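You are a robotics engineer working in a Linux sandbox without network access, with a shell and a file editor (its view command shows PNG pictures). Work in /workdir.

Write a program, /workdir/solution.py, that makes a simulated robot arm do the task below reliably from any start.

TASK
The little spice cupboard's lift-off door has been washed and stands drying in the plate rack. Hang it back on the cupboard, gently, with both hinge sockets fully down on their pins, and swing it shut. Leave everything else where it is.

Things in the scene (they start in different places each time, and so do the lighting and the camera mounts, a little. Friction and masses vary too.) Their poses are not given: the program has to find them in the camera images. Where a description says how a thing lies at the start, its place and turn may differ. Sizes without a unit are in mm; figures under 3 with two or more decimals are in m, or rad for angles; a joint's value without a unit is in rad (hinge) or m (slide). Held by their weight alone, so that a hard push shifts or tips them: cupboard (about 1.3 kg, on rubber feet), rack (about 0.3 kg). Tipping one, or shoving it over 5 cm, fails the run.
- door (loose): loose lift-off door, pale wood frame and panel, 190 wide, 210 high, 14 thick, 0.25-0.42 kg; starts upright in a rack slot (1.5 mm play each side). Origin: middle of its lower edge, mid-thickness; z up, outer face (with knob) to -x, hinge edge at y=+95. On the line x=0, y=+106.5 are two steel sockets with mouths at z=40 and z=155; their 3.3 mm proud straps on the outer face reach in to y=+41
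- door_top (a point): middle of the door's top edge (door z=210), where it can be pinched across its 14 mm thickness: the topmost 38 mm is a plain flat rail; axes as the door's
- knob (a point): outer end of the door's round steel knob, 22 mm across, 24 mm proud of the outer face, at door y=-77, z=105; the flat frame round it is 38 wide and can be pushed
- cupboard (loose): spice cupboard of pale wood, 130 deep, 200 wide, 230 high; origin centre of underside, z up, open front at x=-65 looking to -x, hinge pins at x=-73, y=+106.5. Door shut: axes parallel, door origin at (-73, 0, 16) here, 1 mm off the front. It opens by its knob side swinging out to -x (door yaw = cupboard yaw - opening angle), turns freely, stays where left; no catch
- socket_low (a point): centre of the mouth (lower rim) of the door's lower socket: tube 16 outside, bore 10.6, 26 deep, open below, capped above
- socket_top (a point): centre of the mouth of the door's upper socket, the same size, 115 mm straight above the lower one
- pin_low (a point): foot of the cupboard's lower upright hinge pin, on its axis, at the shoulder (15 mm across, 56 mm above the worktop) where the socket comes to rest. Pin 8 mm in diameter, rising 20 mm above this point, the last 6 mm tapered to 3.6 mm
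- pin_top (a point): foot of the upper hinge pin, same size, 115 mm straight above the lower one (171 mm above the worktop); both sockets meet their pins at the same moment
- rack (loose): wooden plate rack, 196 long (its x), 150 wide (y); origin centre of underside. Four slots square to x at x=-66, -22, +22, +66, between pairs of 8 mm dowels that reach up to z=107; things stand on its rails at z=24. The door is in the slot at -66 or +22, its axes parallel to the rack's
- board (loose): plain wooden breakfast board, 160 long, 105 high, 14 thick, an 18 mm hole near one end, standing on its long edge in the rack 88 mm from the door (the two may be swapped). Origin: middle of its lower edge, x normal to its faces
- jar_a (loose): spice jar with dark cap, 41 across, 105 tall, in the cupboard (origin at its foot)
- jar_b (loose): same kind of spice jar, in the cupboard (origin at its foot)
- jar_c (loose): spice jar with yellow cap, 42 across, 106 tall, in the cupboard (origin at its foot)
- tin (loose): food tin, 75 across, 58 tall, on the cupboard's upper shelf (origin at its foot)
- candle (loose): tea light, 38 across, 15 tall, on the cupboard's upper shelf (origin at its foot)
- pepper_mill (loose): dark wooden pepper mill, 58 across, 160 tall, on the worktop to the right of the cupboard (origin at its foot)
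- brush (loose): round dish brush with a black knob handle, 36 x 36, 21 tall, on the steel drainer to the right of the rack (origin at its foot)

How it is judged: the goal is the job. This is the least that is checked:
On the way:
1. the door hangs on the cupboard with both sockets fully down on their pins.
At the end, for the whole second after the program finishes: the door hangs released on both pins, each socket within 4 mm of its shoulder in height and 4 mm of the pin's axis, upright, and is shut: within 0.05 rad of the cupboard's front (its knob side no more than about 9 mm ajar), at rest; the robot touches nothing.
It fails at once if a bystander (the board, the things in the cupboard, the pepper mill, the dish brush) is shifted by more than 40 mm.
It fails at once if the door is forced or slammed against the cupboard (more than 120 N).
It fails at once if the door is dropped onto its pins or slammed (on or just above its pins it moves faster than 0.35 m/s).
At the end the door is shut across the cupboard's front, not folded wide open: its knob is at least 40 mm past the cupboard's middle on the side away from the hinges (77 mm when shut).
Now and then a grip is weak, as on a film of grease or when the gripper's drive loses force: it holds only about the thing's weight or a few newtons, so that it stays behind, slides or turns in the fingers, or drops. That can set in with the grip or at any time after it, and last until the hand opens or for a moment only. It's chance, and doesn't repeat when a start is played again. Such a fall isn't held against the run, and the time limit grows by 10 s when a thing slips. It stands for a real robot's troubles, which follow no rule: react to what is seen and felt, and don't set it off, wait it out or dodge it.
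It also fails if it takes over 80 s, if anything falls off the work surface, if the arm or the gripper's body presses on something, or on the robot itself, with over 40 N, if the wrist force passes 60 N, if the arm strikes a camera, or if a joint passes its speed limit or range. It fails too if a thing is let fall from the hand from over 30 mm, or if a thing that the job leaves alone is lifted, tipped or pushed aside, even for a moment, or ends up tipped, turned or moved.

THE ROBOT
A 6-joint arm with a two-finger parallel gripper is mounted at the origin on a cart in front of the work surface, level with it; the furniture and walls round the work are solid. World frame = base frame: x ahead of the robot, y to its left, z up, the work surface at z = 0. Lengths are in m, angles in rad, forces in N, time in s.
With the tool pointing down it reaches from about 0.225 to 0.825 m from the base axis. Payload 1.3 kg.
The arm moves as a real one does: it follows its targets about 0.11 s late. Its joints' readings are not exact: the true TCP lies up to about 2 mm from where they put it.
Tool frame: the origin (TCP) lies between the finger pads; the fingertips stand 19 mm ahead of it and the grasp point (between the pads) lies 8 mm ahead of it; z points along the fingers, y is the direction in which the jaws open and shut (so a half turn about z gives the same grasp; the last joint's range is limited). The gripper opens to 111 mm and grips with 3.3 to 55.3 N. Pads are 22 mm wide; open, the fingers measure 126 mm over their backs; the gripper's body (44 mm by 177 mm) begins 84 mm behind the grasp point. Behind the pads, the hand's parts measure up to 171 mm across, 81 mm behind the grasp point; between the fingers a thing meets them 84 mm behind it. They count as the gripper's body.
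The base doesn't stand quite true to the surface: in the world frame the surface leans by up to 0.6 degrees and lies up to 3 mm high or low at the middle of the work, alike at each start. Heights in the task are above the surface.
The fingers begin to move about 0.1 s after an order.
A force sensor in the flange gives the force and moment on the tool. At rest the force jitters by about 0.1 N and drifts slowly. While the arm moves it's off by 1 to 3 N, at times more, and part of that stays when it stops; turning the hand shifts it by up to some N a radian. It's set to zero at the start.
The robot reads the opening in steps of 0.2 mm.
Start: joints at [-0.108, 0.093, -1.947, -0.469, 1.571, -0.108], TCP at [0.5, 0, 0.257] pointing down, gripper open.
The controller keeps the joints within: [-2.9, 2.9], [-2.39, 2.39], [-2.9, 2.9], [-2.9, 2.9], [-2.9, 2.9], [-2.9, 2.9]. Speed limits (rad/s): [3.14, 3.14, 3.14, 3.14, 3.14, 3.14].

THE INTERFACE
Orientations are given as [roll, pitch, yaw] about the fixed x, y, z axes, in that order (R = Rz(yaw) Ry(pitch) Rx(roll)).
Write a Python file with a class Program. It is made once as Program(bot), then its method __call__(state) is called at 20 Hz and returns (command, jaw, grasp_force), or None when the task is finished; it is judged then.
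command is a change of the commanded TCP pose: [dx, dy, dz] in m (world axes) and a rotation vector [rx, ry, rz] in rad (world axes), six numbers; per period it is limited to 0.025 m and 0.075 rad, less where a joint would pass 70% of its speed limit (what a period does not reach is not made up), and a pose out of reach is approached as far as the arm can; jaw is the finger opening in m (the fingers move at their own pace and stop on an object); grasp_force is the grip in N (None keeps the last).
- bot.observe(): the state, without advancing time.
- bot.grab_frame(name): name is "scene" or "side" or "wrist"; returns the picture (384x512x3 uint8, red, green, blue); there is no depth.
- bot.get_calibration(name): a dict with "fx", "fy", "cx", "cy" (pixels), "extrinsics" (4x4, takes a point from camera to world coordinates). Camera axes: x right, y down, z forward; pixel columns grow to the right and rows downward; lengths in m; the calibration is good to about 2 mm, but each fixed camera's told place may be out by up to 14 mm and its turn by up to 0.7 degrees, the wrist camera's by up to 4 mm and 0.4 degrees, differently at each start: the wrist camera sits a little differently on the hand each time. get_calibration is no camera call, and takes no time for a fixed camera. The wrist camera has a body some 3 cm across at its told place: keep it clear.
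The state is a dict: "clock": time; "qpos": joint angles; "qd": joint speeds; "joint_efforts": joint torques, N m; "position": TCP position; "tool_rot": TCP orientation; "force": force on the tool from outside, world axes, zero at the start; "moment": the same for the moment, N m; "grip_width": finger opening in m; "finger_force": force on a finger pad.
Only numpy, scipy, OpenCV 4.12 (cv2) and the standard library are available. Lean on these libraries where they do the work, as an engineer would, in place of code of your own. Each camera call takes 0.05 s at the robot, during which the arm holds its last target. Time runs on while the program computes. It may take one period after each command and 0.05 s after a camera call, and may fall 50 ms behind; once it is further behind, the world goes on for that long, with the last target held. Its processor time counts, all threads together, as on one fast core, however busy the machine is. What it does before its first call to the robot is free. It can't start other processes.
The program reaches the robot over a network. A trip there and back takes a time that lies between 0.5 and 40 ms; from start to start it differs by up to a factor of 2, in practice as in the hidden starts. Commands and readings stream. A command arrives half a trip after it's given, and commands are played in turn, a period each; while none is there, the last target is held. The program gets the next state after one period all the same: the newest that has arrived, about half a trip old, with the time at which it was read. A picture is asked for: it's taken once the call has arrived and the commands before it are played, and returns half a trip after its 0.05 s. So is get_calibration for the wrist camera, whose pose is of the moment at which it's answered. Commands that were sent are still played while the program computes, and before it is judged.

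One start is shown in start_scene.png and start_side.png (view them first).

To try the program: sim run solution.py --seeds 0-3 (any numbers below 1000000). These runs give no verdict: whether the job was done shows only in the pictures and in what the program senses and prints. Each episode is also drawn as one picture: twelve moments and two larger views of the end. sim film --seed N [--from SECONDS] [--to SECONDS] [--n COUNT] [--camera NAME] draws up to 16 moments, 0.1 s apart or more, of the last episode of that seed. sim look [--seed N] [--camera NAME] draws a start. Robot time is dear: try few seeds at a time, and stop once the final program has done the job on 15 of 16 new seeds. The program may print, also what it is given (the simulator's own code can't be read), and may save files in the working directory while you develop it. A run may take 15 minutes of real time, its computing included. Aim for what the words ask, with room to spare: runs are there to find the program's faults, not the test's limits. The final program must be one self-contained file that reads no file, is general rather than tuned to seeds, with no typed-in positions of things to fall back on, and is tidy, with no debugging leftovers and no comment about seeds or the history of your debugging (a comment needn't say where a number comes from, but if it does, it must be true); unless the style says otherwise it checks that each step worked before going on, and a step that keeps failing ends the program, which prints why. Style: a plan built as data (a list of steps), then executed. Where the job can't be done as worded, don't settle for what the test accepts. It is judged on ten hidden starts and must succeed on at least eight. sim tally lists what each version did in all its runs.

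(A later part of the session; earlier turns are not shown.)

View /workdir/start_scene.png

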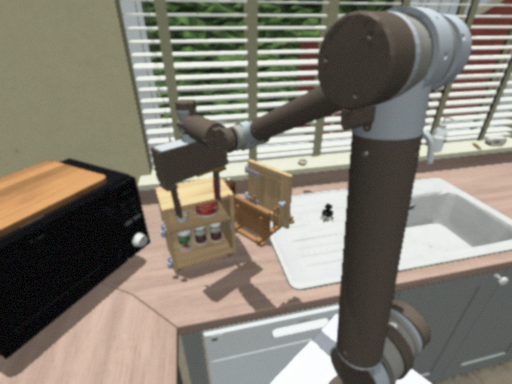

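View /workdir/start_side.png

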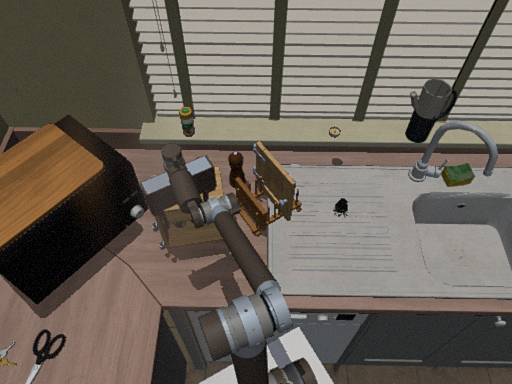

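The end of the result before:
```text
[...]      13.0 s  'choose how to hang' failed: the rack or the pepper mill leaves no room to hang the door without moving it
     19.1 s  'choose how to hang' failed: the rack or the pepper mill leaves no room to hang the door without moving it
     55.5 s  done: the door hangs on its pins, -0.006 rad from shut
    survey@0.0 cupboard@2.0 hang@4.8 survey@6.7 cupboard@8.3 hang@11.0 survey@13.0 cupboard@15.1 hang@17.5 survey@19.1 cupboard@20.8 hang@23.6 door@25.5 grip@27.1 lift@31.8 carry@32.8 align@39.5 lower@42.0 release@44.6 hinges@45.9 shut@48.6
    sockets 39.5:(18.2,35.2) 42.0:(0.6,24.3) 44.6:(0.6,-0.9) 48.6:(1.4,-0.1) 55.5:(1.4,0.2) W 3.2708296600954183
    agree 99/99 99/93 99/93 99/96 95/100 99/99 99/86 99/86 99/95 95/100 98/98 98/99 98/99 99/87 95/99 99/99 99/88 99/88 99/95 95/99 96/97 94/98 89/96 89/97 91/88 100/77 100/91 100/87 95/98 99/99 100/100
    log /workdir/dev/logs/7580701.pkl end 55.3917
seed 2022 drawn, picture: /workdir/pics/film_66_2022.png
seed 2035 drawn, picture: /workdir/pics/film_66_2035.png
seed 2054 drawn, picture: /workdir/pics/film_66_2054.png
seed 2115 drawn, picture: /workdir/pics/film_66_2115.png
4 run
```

```bash
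cd /workdir && sim tally | tail -22; python3 dev/show.py 7573035 v 8 9 | sed -n 8,16p; python3 dev/show.py 7573035 s 11.9 13.3 1; python3 dev/show.py 7573035 s 20.2 21.3 2
```

View /workdir/pics/film_66_2115.png

```text
versions 1-16: 27 runs
version 17, dev/inj_22.py: 1 runs, on seeds 22; peak wrist force 12 N, highest fall 0 mm, largest shift of a thing to be left alone 3 mm
version 18, dev/inj_19.py: 1 runs, on seeds 19; peak wrist force 10 N, highest fall 4 mm, largest shift of a thing to be left alone 3 mm
version 19, dev/inj_22.py: 1 runs, on seeds 22; peak wrist force 12 N, highest fall 1 mm, largest shift of a thing to be left alone 3 mm
version 20, dev/inj_23.py: 1 runs, on seeds 23; peak wrist force 11 N, highest fall 4 mm, largest shift of a thing to be left alone 3 mm
version 21, dev/inj_22.py: 1 runs, on seeds 22; peak wrist force 12 N, highest fall 0 mm, largest shift of a thing to be left alone 3 mm
version 22, solution.py: 8 runs, on seeds 1000-1007; peak wrist force 14 N, highest fall 0 mm, largest shift of a thing to be left alone 76 mm
version 23, dev/logged.py: 1 runs, on seeds 1001; peak wrist force 14 N, highest fall 0 mm, largest shift of a thing to be left alone 75 mm
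version 24, dev/lookonly.py: 8 runs, on seeds 2009,2014,2022,2031,2035,2054,2100,2115; peak wrist force 2 N, highest fall 0 mm, largest shift of a thing to be left alone 3 mm
version 25, dev/lookonly.py: 6 runs, on seeds 3-4,2014,2031,2100,2115; peak wrist force 9 N, highest fall 0 mm, largest shift of a thing to be left alone 3 mm
version 26, dev/logged.py: 3 runs, on seeds 1001,2022,2054; peak wrist force 14 N, highest fall 0 mm, largest shift of a thing to be left alone 3 mm
version 27, dev/logged.py: 4 runs, on seeds 2014,2022,2054,2100; peak wrist force 11 N, highest fall 0 mm, largest shift of a thing to be left alone 3 mm
version 28, dev/logged.py: 4 runs, on seeds 2022,2035,2054,2115; peak wrist force 5 N, highest fall 0 mm, largest shift of a thing to be left alone 3 mm
The program as it stands hasn't run.
7 11.2 agree [0.92 0.98 0.75] arm [ 0.02 -0.26 -0.23  0.04  0.02  0.00] door [-0.22  0.15 -0.08 -0.05 -0.10  0.04]
8 12.2 agree [0.92 0.97 0.00] arm [ 0.08 -0.37 -0.20  0.03  0.01 -0.01] door [ 0.07 -0.47 -0.27 -0.48  0.15 -0.03]
9 13.2 agree [0.91 1.00 0.00] arm [-0.41 -0.02  0.17  0.04  0.04  0.06] door [ 0.02  0.09 -1.20 -2.19  0.06  0.07]
10 16.1 agree [0.93 0.97 0.75] arm [-0.58  0.03 -0.17  0.05  0.07  0.08] door [-0.42 -5.72 -0.14 -0.07 -0.02 -0.10]
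11 16.1 agree [0.95 0.97 0.75] arm [-0.08  0.07 -0.53  0.05  0.03  0.00] door [ 0.07  0.55 -0.10 -0.06  0.02  0.07]
12 17.2 agree [0.97 1.00 0.75] arm [-0.09  0.04 -0.53  0.04  0.05  0.00] door [ 0.06  0.76 -0.22 -0.22  0.03  0.06]
13 19.4 agree [0.90 1.00 0.65] arm [ 0.07 -0.39 -0.06  0.05  0.02 -0.00] door [-0.14  0.44  0.18 -0.02 -0.12  0.01]
14 20.3 agree [0.92 1.00 0.00] arm [ 0.13 -0.44 -0.23  0.03  0.02 -0.01] door [ 0.06 -0.15  0.28 -0.18  0.13  0.00]
15 21.3 agree [0.92 1.00 0.00] arm [ 0.10 -0.37 -0.23  0.04  0.00 -0.01] door [-0.01  0.06  0.09 -0.17  0.10 -0.02]
11.94 [ 459.8 -236.9  218.4] e [0.5 0.0 1.0] [-0.3 -0.6  0.3] F [ 0.7 -0.2 -0.7] w21.6 ff0.0
11.99 [ 459.8 -236.9  218.4] e [ 0.5 -0.0  1.1] [-0.5 -0.8  0.2] F [ 1.2  0.5 -0.7] w13.9 ff11.0
12.04 [ 459.8 -236.9  218.4] e [ 0.5 -0.1  1.1] [-0.9 -0.7 -0.1] F [ 0.9 -0.8 -0.5] w13.7 ff50.0
12.09 [ 459.8 -236.9  218.7] e [ 0.5 -0.1  0.8] [-1.0 -0.7 -0.1] F [ 0.8 -0.6 -0.4] w13.7 ff50.0
12.28 [ 459.8 -236.9  219.6] e [ 0.5 -0.1 -0.1] [-1.0 -0.8  0.0] F [ 0.9 -0.5 -0.6] w13.7 ff50.0
12.32 [ 459.8 -236.9  221.1] e [ 0.5 -0.1 -1.6] [-1.0 -0.8  0.1] F [ 0.5 -0.3 -0.6] w13.7 ff50.0
12.38 [ 459.8 -236.9  223.2] e [ 0.5 -0.0 -3.7] [-0.9 -0.8  0.1] F [ 1.6 -0.8 -1.5] w13.7 ff50.0
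12.43 [ 459.9 -237.0  225.9] e [ 0.1  0.1 -6.3] [-0.8 -0.2 -0.0] F [ 1.2 -1.0 -2.8] w13.7 ff50.0
12.47 [ 459.9 -237.0  228.9] e [-0.8  0.5 -9.3] [ 0.6  2.7 -2.0] F [ 1.2 -0.9 -2.7] w13.7 ff50.0
12.53 [ 459.9 -237.0  231.9] e [ -2.2   0.9 -11.9] [ 2.7  6.6 -2.3] F [ 0.8 -0.7 -3.9] w13.7 ff50.0
12.57 [ 459.9 -237.0  234.4] e [ -3.4   1.0 -13.4] [ 5.3 10.1 -2.7] F [ 0.5 -0.6 -5.0] w13.7 ff50.0
12.62 [ 459.9 -237.1  236.3] e [ -3.5   0.7 -12.5] [ 5.9  9.8 -3.1] F [ 0.8 -1.2 -5.7] w13.7 ff50.0
12.68 [ 459.9 -237.1  237.6] e [-2.5  0.3 -9.6] [ 3.4  6.8 -2.5] F [ 1.8 -0.5 -4.5] w13.7 ff50.0
12.72 [ 459.9 -237.1  238.3] e [-1.4  0.2 -6.3] [ 3.2  2.4 -2.3] F [ 1.1 -0.2 -3.6] w13.7 ff50.0
12.78 [ 459.9 -237.1  238.4] e [-1.0 -0.3 -3.5] [ 1.7  0.9 -2.2] F [ 1.1 -0.1 -3.9] w13.7 ff50.0
12.82 [ 459.9 -237.1  238.4] e [-0.9 -0.6 -1.6] [ 0.2  0.8 -2.2] F [ 0.8 -0.3 -3.5] w13.7 ff50.0
12.88 [ 459.9 -237.1  238.4] e [-0.9 -0.8 -0.6] [-0.1  0.9 -2.3] F [ 0.6 -0.9 -3.8] w13.7 ff50.0
12.93 [ 459.9 -237.1  238.4] e [-0.8 -0.6 -0.2] [ 0.4  0.9 -2.2] F [ 1.0 -0.5 -3.6] w13.7 ff50.0
12.97 [ 459.9 -237.1  238.4] e [-0.9 -0.6 -0.2] [ 0.7  1.2 -1.8] F [ 0.8 -0.3 -4.1] w13.7 ff50.0
13.03 [ 459.9 -237.1  238.4] e [-0.9 -0.7 -0.2] [ 0.5  1.6 -1.9] F [ 0.7 -0.5 -4.0] w13.7 ff50.0
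13.07 [ 459.9 -237.1  238.0] e [-0.9 -0.7  0.2] [ 0.5  1.3 -2.0] F [ 0.8 -0.2 -4.2] w13.7 ff50.0
13.26 [ 459.9 -237.1  237.0] e [-0.3 -0.2  1.5] [ 0.0  0.9 -0.5] F [ 0.9 -0.3 -3.8] w13.7 ff50.0
20.21 [ 455.3 -235.2  218.5] e [-0.0 -0.0  0.5] [-0.4  0.1  0.3] F [ 1.1 -0.5 -0.8] w13.7 ff50.0
20.44 [ 455.4 -235.2  219.7] e [-0.0 -0.0 -0.7] [-0.4  0.1  0.2] F [ 1.0 -0.9 -0.8] w13.7 ff50.0
20.54 [ 455.4 -235.3  223.3] e [-0.1  0.0 -4.3] [0.1 0.9 0.2] F [ 2.1 -1.1 -1.7] w13.7 ff50.0
20.64 [ 455.4 -235.3  229.0] e [-1.3  0.6 -9.5] [ 2.4  5.7 -1.4] F [ 0.9 -1.1 -3.8] w13.7 ff50.0
20.74 [ 455.5 -235.4  234.5] e [ -2.3   0.9 -12.1] [ 4.3  9.3 -1.7] F [ 0.3 -0.5 -5.5] w13.7 ff50.0
20.84 [ 455.5 -235.4  237.7] e [-0.9  0.3 -7.6] [ 1.7  3.3 -1.3] F [ 1.0 -0.5 -3.8] w13.7 ff50.0
20.94 [ 455.5 -235.4  238.5] e [-0.2 -0.1 -2.5] [-0.1  0.3 -1.2] F [ 1.1 -0.7 -3.6] w13.7 ff50.0
21.04 [ 455.5 -235.4  238.5] e [-0.2 -0.0 -0.2] [-0.1  0.5 -0.7] F [ 1.4 -0.3 -4.0] w13.7 ff50.0
21.14 [ 455.5 -235.4  238.5] e [-0.3  0.0  0.1] [ 0.3  1.0 -0.4] F [ 0.9 -0.5 -4.1] w13.7 ff50.0
21.24 [ 455.5 -235.5  239.2] e [-0.3  0.1 -0.6] [ 0.6  1.1 -0.4] F [ 0.7 -0.4 -4.0] w13.7 ff50.0
```

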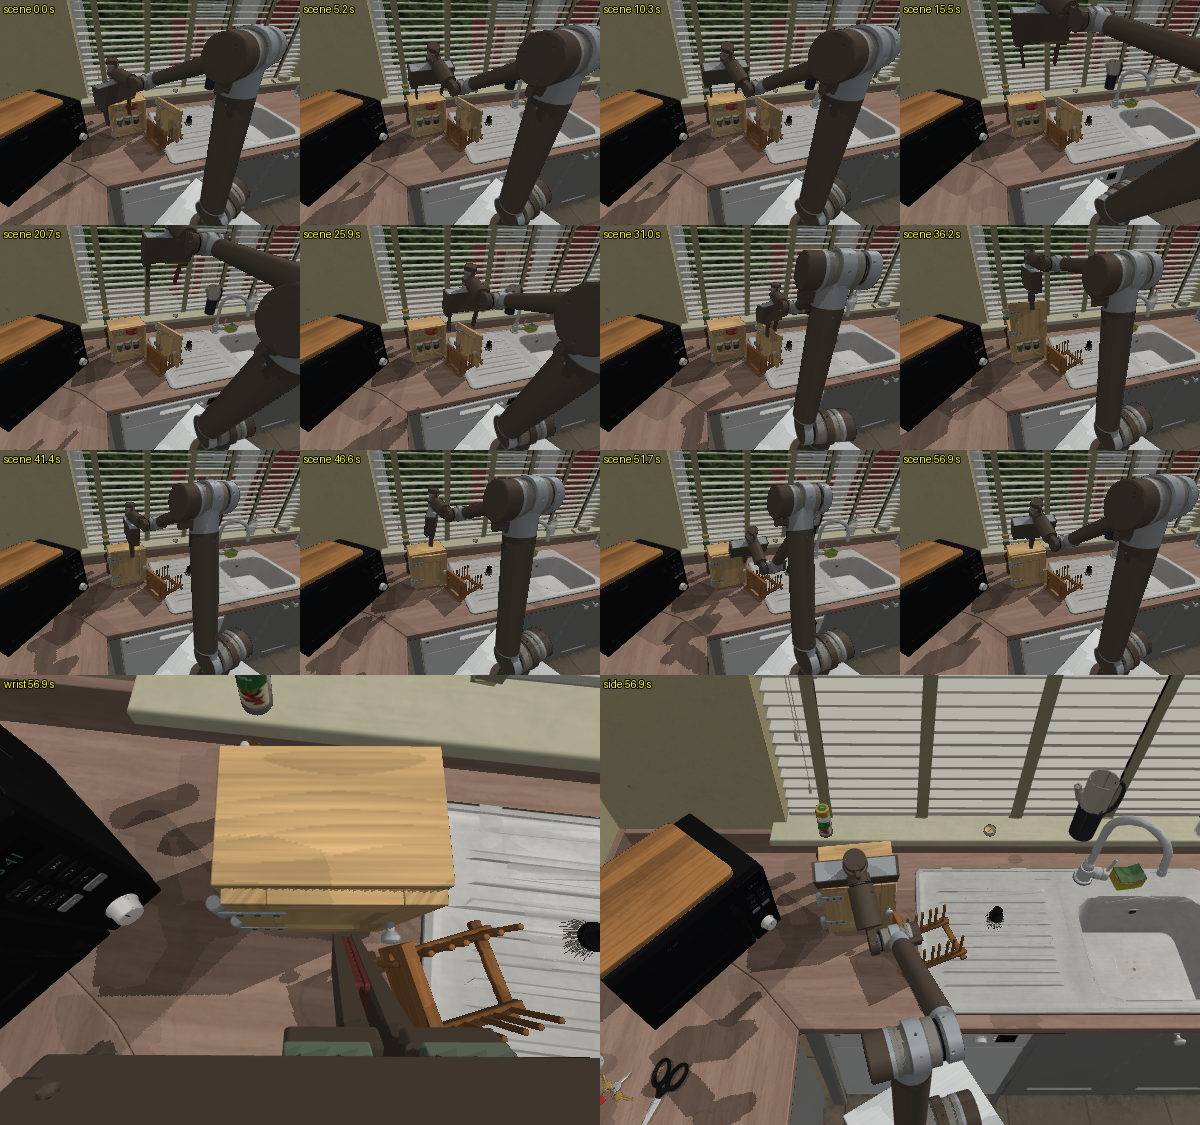

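```bash
cd /workdir && sed -n '/^class FreeSpace/,/^# -* the arm/p;/^# -* the job/,/def sight/p;/def choose_hang/,/def lower/p;/def release/,$p' solution.py; python3 -m pyflakes solution.py 2>&1 | head
```

```text
class FreeSpace:
    """The space round the cupboard that at least one picture shows to be free of brown wooden things."""

    def __init__(self, sightings, cupboard):
        self.maps = []
        for sighting in sightings:
            view, mount = sighting.view, sighting.mount.T
            free = cv2.medianBlur(np.uint8(~view.brown), 3)
            for part in view.hand:
                view.blank(free, apply(inv(mount), part.corners))
            distances = cv2.distanceTransform(free, cv2.DIST_L2, cv2.DIST_MASK_PRECISE) - 0.5
            self.maps.append((view, inv(sighting.arm.T @ mount) @ cupboard, distances))

    def around(self, door):
        """The door's clearance at this pose in the cupboard's frame, and on the way down to it."""
        clearances = []
        for view, T, distances in self.maps:
            seen = apply(T @ door, DOOR_OUTSIDE)
            pixels = cv2.remap(distances, np.float32([view.project(seen)]), None, cv2.INTER_LINEAR)[0]
            clearances.append(pixels * seen[:, 2] / view.focal.mean())
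        return np.max(clearances, 0).min()


# ---------------------------------------------------------------- the arm
# ---------------------------------------------------------------- the job

UP = np.array([0.0, 0.0, 1.0])
CUPBOARD_HEIGHT = 230 * MM
FRONT = -65 * MM
DOOR_HEIGHT = 210 * MM
DOOR_THICKNESS = 14 * MM
HINGE_REACH = 106.5 * MM
PIN_LENGTH = 20 * MM
RAIL_HEIGHT = 24 * MM
CARRY_HEIGHT = 170 * MM  # of the door's lower edge: above the rack, the board and the pepper mill
FINGER_THICKNESS = 7.5 * MM  # at the pads
SEATED = 3.5 * MM  # measured height of the sockets up to which they count as down
GRIP_FORCE = 50.0
AROUND_DOOR = 44 * MM
RUN_UP = 10 * MM  # a joint sticks when it reverses, so delicate moves get a run-up in their own direction

# How far the door may be from where it is expected: mm along and degrees about its own axes.
RACKED_DOOR = (30, 30, 3), (0.4, 1.0, 10)
HELD_DOOR = (0.4, 2, 2), (1.0, 0.5, 0.4)
LOOSE_DOOR = (6, 10, 0.7), (0.5, 2.0, 3)

# Tool x runs along the door to its hinge edge, so that the camera looks down on the sockets.
ALONG_DOOR = spin(90 * DEG) @ DOWN
DEEP_GRIP = shift(z=-40 * MM) @ ALONG_DOOR
SHALLOW_GRIP = shift(0, -15 * MM, -14 * MM) @ ALONG_DOOR  # only the slim pads reach below the cupboard's top
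FINGERTIP = shift(11 * MM, 0, 19 * MM)  # leading edge of the shut fingers, in the tool frame


def tilted(angle):
    """Tool orientation with the fingers swung from straight down towards +x."""
    return pose(turn=(0, -angle, 0)) @ DOWN


def raised(T, height):
    return shift(z=height) @ T


def on_pins(opening, lift=0.0):
    """The door's pose in the cupboard's frame, with its sockets on the pins' axis."""
    hinge = shift(-73 * MM, HINGE_REACH, 16 * MM + DOOR_HEIGHT + lift)
    return hinge @ spin(-opening) @ shift(y=-HINGE_REACH)


def hanging(opening, sag=1.2 * DEG, pivot=SOCKETS.mean(0)):
    """Like on_pins, with the knob side sagging; by default as far as the sockets' play allows."""
    return on_pins(opening) @ pose(pivot, (sag, 0, 0)) @ pose(-pivot)


def socket_errors(door):
    """For a door pose in the cupboard's frame: the worse socket's distance from the axis, and its height."""
    miss = apply(door, SOCKETS) - apply(on_pins(0), SOCKETS)
    return np.linalg.norm(miss[:, :2], axis=1).max(), miss[:, 2].mean()


def finger_room(door):
    """For a door pose in the cupboard's frame: the gap between its front and the finger of a shallow grip."""
    back = DOOR_THICKNESS / 2 + FINGER_THICKNESS
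    return FRONT - apply(door @ SHALLOW_GRIP, [(11 * MM, back, 0), (-11 * MM, back, 0)])[:, 0].max()


def cupboard_room(door):
    """For a door pose in the cupboard's frame: its clearance from the front and the hinges as it comes down."""
    corners = apply(door, np.array([(8, 106.5, 0), (7, -95, 0)]) * MM)
    return min(FRONT - corners[:, 0].max(), socket_errors(door)[0] - 15.5 * MM, finger_room(door))


# A way to hang the door: its opening angle, where it comes down beside the pins (in the cupboard's
# frame), the grip, and how far the jaws may open there.
Hang = namedtuple("Hang", "angle stage grip jaw")
ROOMY = Hang(27 * DEG, shift(x=-28 * MM) @ on_pins(27 * DEG, 14 * MM), DEEP_GRIP, AROUND_DOOR)
SWERVE = shift(-12 * MM, -20 * MM)  # keeps a quick descent to the stage clear of the hinges

# The tool looking at the front and at the door's swing, in the cupboard's frame.
OVERVIEW = shift(-0.13, 0.0, 0.31) @ tilted(28 * DEG)
SWING_VIEW = shift(-0.24, -0.11, 0.32) @ tilted(10 * DEG)
# The tool looking along the door, in the door's frame.
DOOR_VIEW = shift(-0.045, -0.02, 0.11) @ spin(90 * DEG) @ tilted(10 * DEG)
# The tool taking in the whole work area, in the world frame.
SURVEY = shift(0.40, -0.12, 0.50) @ spin(-28 * DEG) @ tilted(19 * DEG)


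def require(condition, complaint):
    if not condition:
        raise StepFailed(complaint)


class Job:
    """The steps of the job, the ways back from a failed step, and what is known so far."""

    def __init__(self, arm):
        self.arm = arm
        self.surveys = 0
        self.mount = self.cupboard = self.door = None  # estimates; the door's while it stands
        self.bundle, self.unknowns = [], []  # sightings and estimates that are fitted together
        self.last = None  # the latest sighting
        self.gripped = self.held = None  # the door in the tool frame, when gripped and now
        self.unloaded = self.hanging_free = None  # force readings before the lift and in front of the pins
        self.weight = None
        self.hang = self.opening = None

    # Seeing, feeling and checking

    def sight(self, door, in_hand=False, view=None):
    def choose_hang(self):
        """Hang the door well open if there is room; if not, share out the room there is."""
        yield from self.arm.move([self.cupboard.T @ SWING_VIEW])
        yield from self.arm.settle(0.3 * MM)
        self.measure()
        free = FreeSpace(self.bundle, self.cupboard.T)
        angles = np.linspace(0, ROOMY.angle, 55)
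        swing = np.minimum.accumulate([free.around(on_pins(a)) for a in angles])
        if min(swing[-1], free.around(ROOMY.stage)) > 10 * MM and free.around(SWERVE @ ROOMY.stage) > 3 * MM:
            self.hang = ROOMY
            return
        ample = 14 * MM
        fingers = np.array([finger_room(on_pins(a)) for a in angles])
        rooms = np.where(fingers > 2 * MM, np.minimum(swing, fingers).clip(max=ample), 0)
        best = rooms.argmax()
        stages = [shift(-x * MM, -y * MM) @ on_pins(a * DEG)
                  for x, y, a in product(range(6, 31, 3), range(0, 25, 4), np.arange(-1.5, 10, 1.5))]
        gaps = [min(free.around(T), cupboard_room(T), ample) for T in stages]
        require(rooms[best] > 0 and max(gaps) > 1.5 * MM,
                "the rack or the pepper mill leaves no room to hang the door without moving it")
        stage = raised(stages[np.argmax(gaps)], 34 * MM)  # sockets above the pins, door's foot below the shoulder
        self.hang = Hang(angles[best], stage, SHALLOW_GRIP, DOOR_THICKNESS + fingers[best])

    def measure_door(self):
        yield from self.arm.move([self.door.T @ DOOR_VIEW])
        yield from self.arm.settle()
        require(self.measure().agreement(self.door) > 0.6, "the door is not seen clearly")

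    def grip(self):
        """Straddle the middle of the top rail, centre on it and close."""
        arm = self.arm
        arm.jaw = self.straddle()
        yield from arm.move([raised(self.door.T @ self.hang.grip, 0.07)], 0.2)
        yield from arm.settle()
        require(self.measure().agreement(self.door) > 0.5, "the door is not below the fingers")
        rest, grip = arm.force, self.tool_for(self.door.T @ self.hang.grip)
        bumped = yield from arm.move([raised(grip, -RUN_UP if self.door_in_rack() else 0)], 0.12,
                                     until=lambda: arm.felt(rest, UP) > 6)
        require(not bumped, "the fingers met something on the way down")
        yield from arm.move([grip], 0.06, 0.15)
        yield from arm.settle()
        door, agreement = self.find_door([self.door.T], ((2, 2, 1), (0.2, 0.3, 0.3)))
        require(agreement > 0.5, "the door is not between the fingers")
        yield from arm.move([self.tool_for(door @ self.hang.grip)], 0.05, 0.15)
        yield from arm.wait(0.2)
        self.unloaded = arm.force
        yield from arm.set_jaw(0.0, GRIP_FORCE)
        require(abs(arm.width - DOOR_THICKNESS) < 3 * MM, "the fingers did not close on the door")
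        self.held, agreement = self.find_door([inv(self.hang.grip)], HELD_DOOR, in_hand=True)
        require(agreement > 0.5, "the door is not seen in the fingers")
        self.gripped = self.held

    def door_in_rack(self):
        return self.door.T[2, 3] - self.cupboard.T[2, 3] > DOOR_HEIGHT + RAIL_HEIGHT / 2

    def straddle(self):
        return AROUND_DOOR if self.door_in_rack() else self.hang.jaw

    def lift(self):
        """Take the door's weight and see that it comes along."""
        arm = self.arm
        yield from arm.move([shift(*self.door.T[:3, 2] * 0.02) @ arm.target], 0.06, 0.25)
        yield from arm.settle(0.5 * MM)
        self.weight = np.clip(-arm.felt(self.unloaded, UP), 2.4, 4.2)
        self.check_grip()

    def carry(self):
        """Take the door up, round the cupboard's front corner and down beside the pins."""
        start, stage = self.held_door(), self.hang.stage

        def tools(*route):
            return [self.cupboard.T @ T @ inv(self.held) for T in route]

        height = CARRY_HEIGHT + DOOR_HEIGHT
        socket = apply(start, (0, HINGE_REACH, 0))
        up, above = raised(start, height - start[2, 3]), raised(stage, height - stage[2, 3])
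        corner = (shift(min(socket[0], -0.115), max(socket[1], -0.14), height)
                  @ spin((yaw_of(start) + yaw_of(stage)) / 2) @ shift(y=-HINGE_REACH))
        if np.linalg.norm((start - stage)[:2, 3]) < 0.06:
            over_pins = max(PIN_LENGTH + 6 * MM - socket_errors(start)[1], 0)
            yield from self.move_door(tools(raised(start, over_pins), raised(stage, 12 * MM), stage),
                                      0.08, 0.35, 0.5 * MM)
        elif self.hang is ROOMY:
            yield from self.move_door(tools(up, corner, SWERVE @ above, stage), (0.18, 0.35, 0.35, 0.25),
                                      0.35, 0.5 * MM)
        else:
            yield from self.move_door(tools(up, raised(corner, RUN_UP), raised(above, 2 * RUN_UP), above),
                                      (0.18, 0.35, 0.35, 0.06), 0.35, 0.2 * MM)
            self.check_grip()
            self.hanging_free = self.arm.force
            descent = [self.tool_for(T) for T in tools(raised(above, -RUN_UP), stage)]
            yield from self.move_door(descent, (0.03, 0.05), 0.25, 0.2 * MM, True)
        self.check_grip()

    def align(self):
        """Bring both sockets just above the tips of their pins."""
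        arm = self.arm
        lift = PIN_LENGTH + 4 * MM
        goal = self.cupboard.T @ on_pins(self.hang.angle, lift)
        self.hanging_free = arm.force
        height = socket_errors(self.held_door())[1] - lift
        over = max(height, 3 * MM)
        target = self.tool_for(goal @ inv(self.held))
        approach = [raised(arm.target, over - height), raised(target, over)]
        if self.hang is not ROOMY:
            # There is no room to overshoot.
            yield from self.move_door(approach, 0.02, 0.35, 0.15 * MM, True)
            approach = []
        for attempt in range(5):
            yield from self.move_door(approach + [raised(target, RUN_UP), target], 0.05, 0.15, 0.15 * MM, True)
            self.check_grip()
            require(self.last.agreement(self.cupboard) > 0.4, "the cupboard is not seen clearly")
            if socket_errors(self.held_door())[0] < (1.2 + 0.3 * attempt) * MM:
                return
            approach = []
            target = displaced(target, 0.8 * world_offset(self.last.arm.T, goal @ inv(self.held)))
        raise StepFailed("the sockets do not come over the pins")

    def lower(self):
    def release(self):
        yield from self.arm.set_jaw(min(self.hang.jaw, 36 * MM), 20.0)
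        yield from self.arm.move([raised(self.arm.target, 0.085)], 0.15)
        self.opening = self.hang.angle

    def shut(self):
        """Push the knob-side stile with the fingertips until the door is felt against the cupboard."""
        arm = self.arm
        inward = self.cupboard.T[:3, 0]

        def pusher(opening, gap=0.0):
            spot = on_pins(opening) @ shift(-DOOR_THICKNESS / 2 - gap, -76 * MM, -42 * MM)
            return self.tool_for(self.cupboard.T @ spot @ tilted(30 * DEG) @ inv(FINGERTIP))

        opening = max(self.opening, 0.04)
        behind = pusher(opening, 15 * MM)
        yield from arm.move([raised(behind, 0.075), behind], (0.3, 0.15))
        rest = arm.force
        blocked = yield from arm.move([pusher(a) for a in np.linspace(opening, 0.04, 8)], 0.05,
                                      until=lambda: arm.felt(rest, -inward) > 4.5)
        if not blocked:
            # Without a light press the sockets roll back on their pins and the door reopens a little.
            yield from arm.wait(0.4)
            rest = arm.force
            yield from arm.move([pusher(0, -9 * MM)], 0.006, 0.15, until=lambda: arm.felt(rest, -inward) > 1.2)
            self.opening = 0.0
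        yield from arm.stop_pressing(inward)
        yield from arm.wait(0.2)
        clear = shift(*-inward * 22 * MM) @ arm.target
        yield from arm.move([clear, raised(clear, 0.08)], (0.04, 0.2), 0.25)
        yield from self.look_at_hung_door()
        require(self.opening < 0.02, "something blocks the door" if blocked else "the door is still ajar")

    # Ways back from a failed step; one may return the name of the step to go on with.

    def restart_door(self, door, agreement):
        """Start new estimates from the latest picture; the cupboard may have been nudged."""
        require(agreement > 0.55, "the door does not stand where it can be gripped")
        self.door = Estimate(door, *LOOSE_DOOR)
        self.cupboard = Estimate(self.cupboard.T, (2, 2, 0.2), (0.05, 0.05, 1.5))
        self.bundle, self.unknowns = [], [self.cupboard, self.door]
        self.measure(self.last.view)

    def let_go(self):
        """Open the hand round the standing door, rise, and find the door afresh."""
        arm = self.arm
        yield from arm.stop_pressing(-UP)
        yield from arm.set_jaw(self.straddle(), 20.0)
        yield from arm.move([raised(self.door.T @ self.hang.grip, 0.07)], 0.15)
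        yield from arm.settle()
        guesses = [self.door.T @ shift(x * MM, y * MM) for y in (0, 12, -12, 25, -25) for x in (0, 7, -7)]
        door, agreement = self.find_door(guesses, LOOSE_DOOR)
        if agreement < 0.7:
            return (yield from self.look_for_door())
        self.restart_door(door, agreement)

    def look_for_door(self):
        """Find a door that has left the fingers but still stands, in the rack or on the worktop."""
        arm = self.arm
        last_seen = arm.tool @ inv(self.hang.grip)
        yaw = yaw_of(last_seen)
        viewpoint = shift(*last_seen[:2, 3], 0.40) @ spin(yaw + 90 * DEG) @ shift(x=-0.04) @ tilted(12 * DEG)
        yield from arm.stop_pressing(-UP)
        yield from arm.move([raised(arm.target, 0.04)], 0.15, 0.15)
        arm.jaw = FULLY_OPEN
        yield from arm.move([viewpoint])
        yield from arm.settle()
        view, _ = arm.look()
        guesses = self.search_door(view, [0, RAIL_HEIGHT], yaw + np.arange(-40, 41, 2) * DEG)
        self.restart_door(*self.find_door(guesses, LOOSE_DOOR, view=view))
        return "measure the door"

    def put_down(self):
        """Stand the door at its estimate's place, whatever its pose in the fingers, and let go."""
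        arm = self.arm
        if self.door_lost():
            return (yield from self.look_for_door())
        rest, standing = arm.force, raised(self.door.T @ self.hang.grip, -2 * MM)
        yield from arm.move([standing], 0.04, 0.15, until=lambda: arm.felt(rest, UP) > 3)
        yield from arm.stop_pressing(-UP)
        yield from arm.set_jaw(DOOR_THICKNESS + 3 * MM, 20.0)
        return (yield from self.let_go())

    def put_on_worktop(self):
        """Stand the door in front of the cupboard, to grip it afresh."""
        if not self.door_lost():
            stage = self.hang.stage
            self.door = Estimate(self.cupboard.T @ raised(stage, DOOR_HEIGHT - stage[2, 3]), *LOOSE_DOOR)
        return (yield from self.put_down())

    def recover_at_pins(self):
        """Carry on if the door has found its pins; otherwise take it away from them and grip it afresh."""
        arm = self.arm
        inward = self.cupboard.T[:3, 0]
        arm.grip_force = GRIP_FORCE
        yield from arm.stop_pressing(inward)
        yield from arm.stop_pressing(-UP)
        yield from arm.wait(0.1 if self.door_lost() else 0.4)
        if self.door_lost():
            return (yield from self.look_for_door())
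        height = self.locate_on_pins()
        if height is not None and height < PIN_LENGTH - 2 * MM:
            return "release" if height < SEATED else "lower"
        start, clear = arm.target, self.cupboard.T @ raised(self.hang.stage, 12 * MM) @ self.hang.grip
        yield from arm.move([raised(start, max((clear - start)[2, 3], 0))], 0.04, 0.15)
        caught = yield from arm.move([clear], 0.03, 0.15, until=lambda: arm.felt(self.hanging_free, inward) > 3)
        if caught:
            yield from arm.move([start], 0.04, 0.15)
            yield from arm.settle()
            return "lower"
        return (yield from self.put_on_worktop())

    def find_half_hung_door(self):
        """Measure a door that has caught only one pin, to lift it off and hang it again."""
        arm = self.arm
        require(self.opening > 15 * DEG, "there is no room for a finger behind the door")
        arm.jaw = FULLY_OPEN
        yield from arm.move([self.cupboard.T @ on_pins(self.opening) @ DOOR_VIEW])
        yield from arm.settle()
        guesses = [raised(self.cupboard.T @ hanging(self.opening, sag * DEG, socket), lift * MM)
                   for lift in (0, 12) for sag in (4.5, 8, 1.2) for socket in SOCKETS]
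        self.restart_door(*self.find_door(guesses, ((5, 5, 5), (2, 2, 3))))


# When an action fails, its way back (if any) is run and the plan resumes at the named step.
Step = namedtuple("Step", "name action way_back resume")

PLAN = [
    Step("survey", Job.survey, None, "survey"),
    Step("measure the cupboard", Job.measure_cupboard, None, "survey"),
    Step("choose how to hang", Job.choose_hang, None, "survey"),
    Step("measure the door", Job.measure_door, None, "survey"),
    Step("grip", Job.grip, Job.let_go, "grip"),
    Step("lift", Job.lift, Job.put_down, "grip"),
    Step("carry", Job.carry, Job.put_on_worktop, "grip"),
    Step("align", Job.align, Job.recover_at_pins, "grip"),
    Step("lower", Job.lower, Job.recover_at_pins, "grip"),
    Step("release", Job.release, None, "release"),
    Step("check the hinges", Job.look_at_hung_door, Job.find_half_hung_door, "grip"),
    Step("shut", Job.shut, None, "shut"),
]
MAX_FAILURES = 4  # of one step


class Program:
    def __init__(self, bot):
        self.arm = Arm(bot)
        self.job = Job(self.arm)
        self.commands = self.execute()

    def __call__(self, state):
        self.arm.update(state)
        return next(self.commands, None)

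    def report(self, text):
        print(f"{self.arm.state['clock']:5.1f} s  {text}")

    def execute(self):
        names = [step.name for step in PLAN]
        failures = Counter()
        index = 0
        while index < len(PLAN):
            step = PLAN[index]
            try:
                yield from step.action(self.job)
                index += 1
                continue
            except StepFailed as reason:
                self.report(f"'{step.name}' failed: {reason}")
            failures[step.name] += 1
            try:
                resume = (yield from step.way_back(self.job)) if step.way_back else None
                require(failures[step.name] < MAX_FAILURES, f"'{step.name}' keeps failing")
            except StepFailed as reason:
                self.report(f"giving up: {reason}")
                return
            index = names.index(resume or step.resume)
        self.report(f"done: the door hangs on its pins, {self.job.opening:.3f} rad from shut")
```

```bash
cd /workdir && python3 - <<'E'
s=open('solution.py').read()
def rep(a,b,n=1):
    global s
    assert s.count(a)==n,(a,s.count(a))
    s=s.replace(a,b)
rep('''            yield from self.move_door(tools(up, raised(corner, RUN_UP), raised(above, 2 * RUN_UP), above),
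                                      (0.18, 0.35, 0.35, 0.06), 0.35, 0.2 * MM)
''','''            route = tools(up, corner, shift(-10 * MM, 0, RUN_UP) @ above, raised(above, RUN_UP), above)
            yield from self.move_door(route, (0.18, 0.35, 0.35, 0.05, 0.05), 0.35, 0.2 * MM)
''')
rep('''"""Straddle the middle of the top rail,''','''"""Straddle the top rail,''')
rep('''        self.hang = self.opening = None
''','''        self.hang = None
        self.opening = None  # of the door on its pins
''')
rep('''    def release(self):
''','''    def release(self):
        """Open the jaws a little and rise clear of the door."""
''')
open('solution.py','w').write(s)
E
sim run solution.py --seeds 3000-3007 2>&1 | grep -v "printed:"
```

```text
seed 3000: ran (35.01 s, 1.37 s of it while the program computed)
  peaks (forces smoothed over 0.04 s; joint_speed as a share of its limit): {'wrist_N': 5.27, 'joint_speed': 0.38}
     33.6 s  done: the door hangs on its pins, -0.002 rad from shut
seed 3001: ran (35.51 s, 1.28 s of it while the program computed)
  peaks (forces smoothed over 0.04 s; joint_speed as a share of its limit): {'wrist_N': 5.93, 'joint_speed': 0.36}
     34.1 s  done: the door hangs on its pins, -0.004 rad from shut
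seed 3002: ran (35.68 s, 1.18 s of it while the program computed)
  peaks (forces smoothed over 0.04 s; joint_speed as a share of its limit): {'wrist_N': 11.64, 'joint_speed': 0.34}
     34.3 s  done: the door hangs on its pins, -0.000 rad from shut
seed 3003: ran (34.83 s, 1.45 s of it while the program computed)
  peaks (forces smoothed over 0.04 s; joint_speed as a share of its limit): {'wrist_N': 11.76, 'joint_speed': 0.39}
     33.5 s  done: the door hangs on its pins, 0.002 rad from shut
seed 3004: ran (35.77 s, 1.28 s of it while the program computed)
  peaks (forces smoothed over 0.04 s; joint_speed as a share of its limit): {'wrist_N': 5.36, 'joint_speed': 0.35}
     34.4 s  done: the door hangs on its pins, -0.002 rad from shut
seed 3005: ran (35.69 s, 1.36 s of it while the program computed)
  peaks (forces smoothed over 0.04 s; joint_speed as a share of its limit): {'wrist_N': 5.67, 'joint_speed': 0.36}
     34.3 s  done: the door hangs on its pins, -0.001 rad from shut
seed 3006: ran (36.13 s, 1.23 s of it while the program computed)
  peaks (forces smoothed over 0.04 s; joint_speed as a share of its limit): {'wrist_N': 13.34, 'joint_speed': 0.37}
     34.8 s  done: the door hangs on its pins, -0.002 rad from shut
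seed 3007: ran (35.18 s, 1.4 s of it while the program computed)
  peaks (forces smoothed over 0.04 s; joint_speed as a share of its limit): {'wrist_N': 5.8, 'joint_speed': 0.35}
     33.8 s  done: the door hangs on its pins, -0.004 rad from shut
seed 3000 drawn, picture: /workdir/pics/film_74_3000.png
seed 3001 drawn, picture: /workdir/pics/film_74_3001.png
seed 3002 drawn, picture: /workdir/pics/film_74_3002.png
seed 3003 drawn, picture: /workdir/pics/film_74_3003.png
seed 3004 drawn, picture: /workdir/pics/film_74_3004.png
seed 3005 drawn, picture: /workdir/pics/film_74_3005.png
seed 3006 drawn, picture: /workdir/pics/film_74_3006.png
seed 3007 drawn, picture: /workdir/pics/film_74_3007.png
8 run
```

```bash
cd /workdir && sim run solution.py --seeds 3008-3015 2>&1 | grep -v "printed:\|drawn"; sim tally | tail -3; python3 - <<'E'
import cv2,glob,numpy as np
ims=[]
for s in range(3000,3016):
    f=sorted(glob.glob(f'pics/film_*_{s}.png'))[-1]; im=cv2.imread(f)[675:,:600].copy()
    cv2.putText(im,str(s),(5,45),0,1,(0,255,255),2); ims.append(cv2.resize(im,(500,375)))
cv2.imwrite('dev/t.png',np.vstack([np.hstack(ims[i:i+4]) for i in range(0,16,4)]))
E
```

View /workdir/dev/t.png

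```text
seed 3008: ran (34.37 s, 1.13 s of it while the program computed)
  peaks (forces smoothed over 0.04 s; joint_speed as a share of its limit): {'wrist_N': 5.27, 'joint_speed': 0.29}
     33.0 s  done: the door hangs on its pins, -0.002 rad from shut
seed 3009: ran (35.05 s, 1.29 s of it while the program computed)
  peaks (forces smoothed over 0.04 s; joint_speed as a share of its limit): {'wrist_N': 5.53, 'joint_speed': 0.46}
     33.7 s  done: the door hangs on its pins, -0.003 rad from shut
seed 3010: ran (36.31 s, 1.36 s of it while the program computed)
  peaks (forces smoothed over 0.04 s; joint_speed as a share of its limit): {'wrist_N': 4.84, 'joint_speed': 0.35}
     35.0 s  done: the door hangs on its pins, -0.001 rad from shut
seed 3011: ran (35.0 s, 1.14 s of it while the program computed)
  peaks (forces smoothed over 0.04 s; joint_speed as a share of its limit): {'wrist_N': 5.12, 'joint_speed': 0.36}
     33.6 s  done: the door hangs on its pins, -0.001 rad from shut
seed 3012: ran (35.15 s, 1.27 s of it while the program computed)
  peaks (forces smoothed over 0.04 s; joint_speed as a share of its limit): {'wrist_N': 4.71, 'joint_speed': 0.35}
     33.8 s  done: the door hangs on its pins, -0.001 rad from shut
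seed 3013: ran (35.07 s, 1.33 s of it while the program computed)
  peaks (forces smoothed over 0.04 s; joint_speed as a share of its limit): {'wrist_N': 4.6, 'joint_speed': 0.36}
     33.7 s  done: the door hangs on its pins, -0.005 rad from shut
seed 3014: ran (34.12 s, 1.25 s of it while the program computed)
  peaks (forces smoothed over 0.04 s; joint_speed as a share of its limit): {'wrist_N': 5.36, 'joint_speed': 0.43}
     32.8 s  done: the door hangs on its pins, -0.004 rad from shut
seed 3015: ran (35.37 s, 1.19 s of it while the program computed)
  peaks (forces smoothed over 0.04 s; joint_speed as a share of its limit): {'wrist_N': 5.48, 'joint_speed': 0.29}
     34.0 s  done: the door hangs on its pins, -0.002 rad from shut
8 run
version 27, dev/logged.py: 4 runs, on seeds 2014,2022,2054,2100; peak wrist force 11 N, highest fall 0 mm, largest shift of a thing to be left alone 3 mm
version 28, dev/logged.py: 4 runs, on seeds 2022,2035,2054,2115; peak wrist force 5 N, highest fall 0 mm, largest shift of a thing to be left alone 3 mm
version 29, solution.py as it stands: 16 runs, on seeds 3000-3015; peak wrist force 13 N, highest fall 0 mm, largest shift of a thing to be left alone 3 mm
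```

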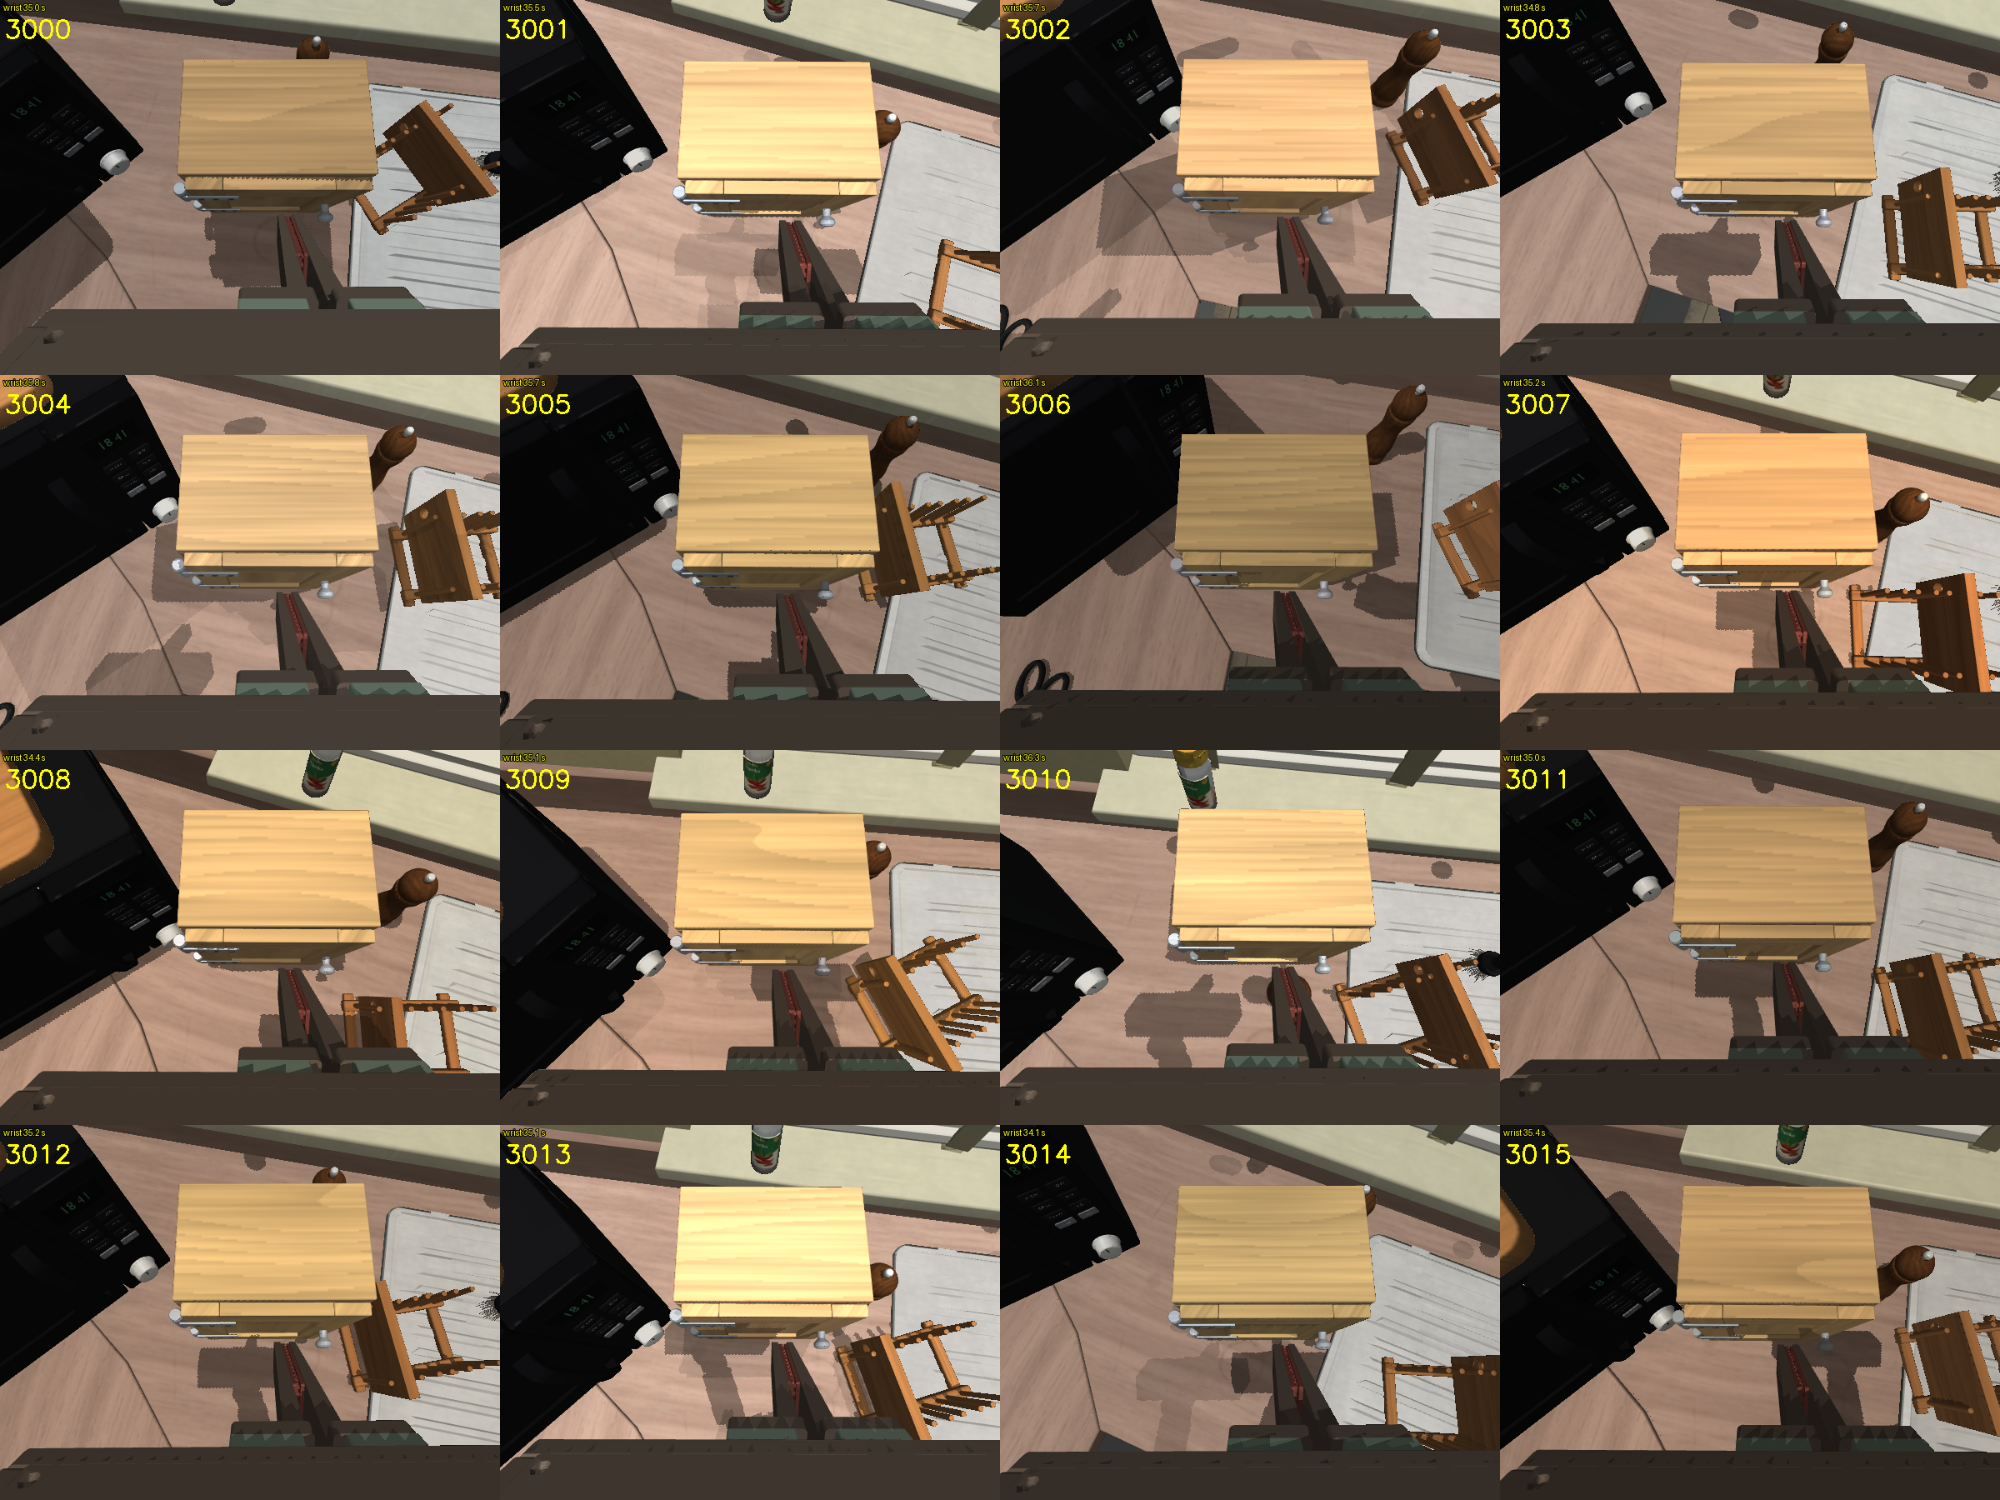

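```bash
cd /workdir && grep -n -i "seed\|debug\|open(\|pickle\|todo" solution.py; grep -n "print(" solution.py; python3 -m py_compile solution.py && echo ok; sim tally | tail -1
```

```text
1023:        print(f"{self.arm.state['clock']:5.1f} s  {text}")
ok
version 29, solution.py as it stands: 16 runs, on seeds 3000-3015; peak wrist force 13 N, highest fall 0 mm, largest shift of a thing to be left alone 3 mm
```

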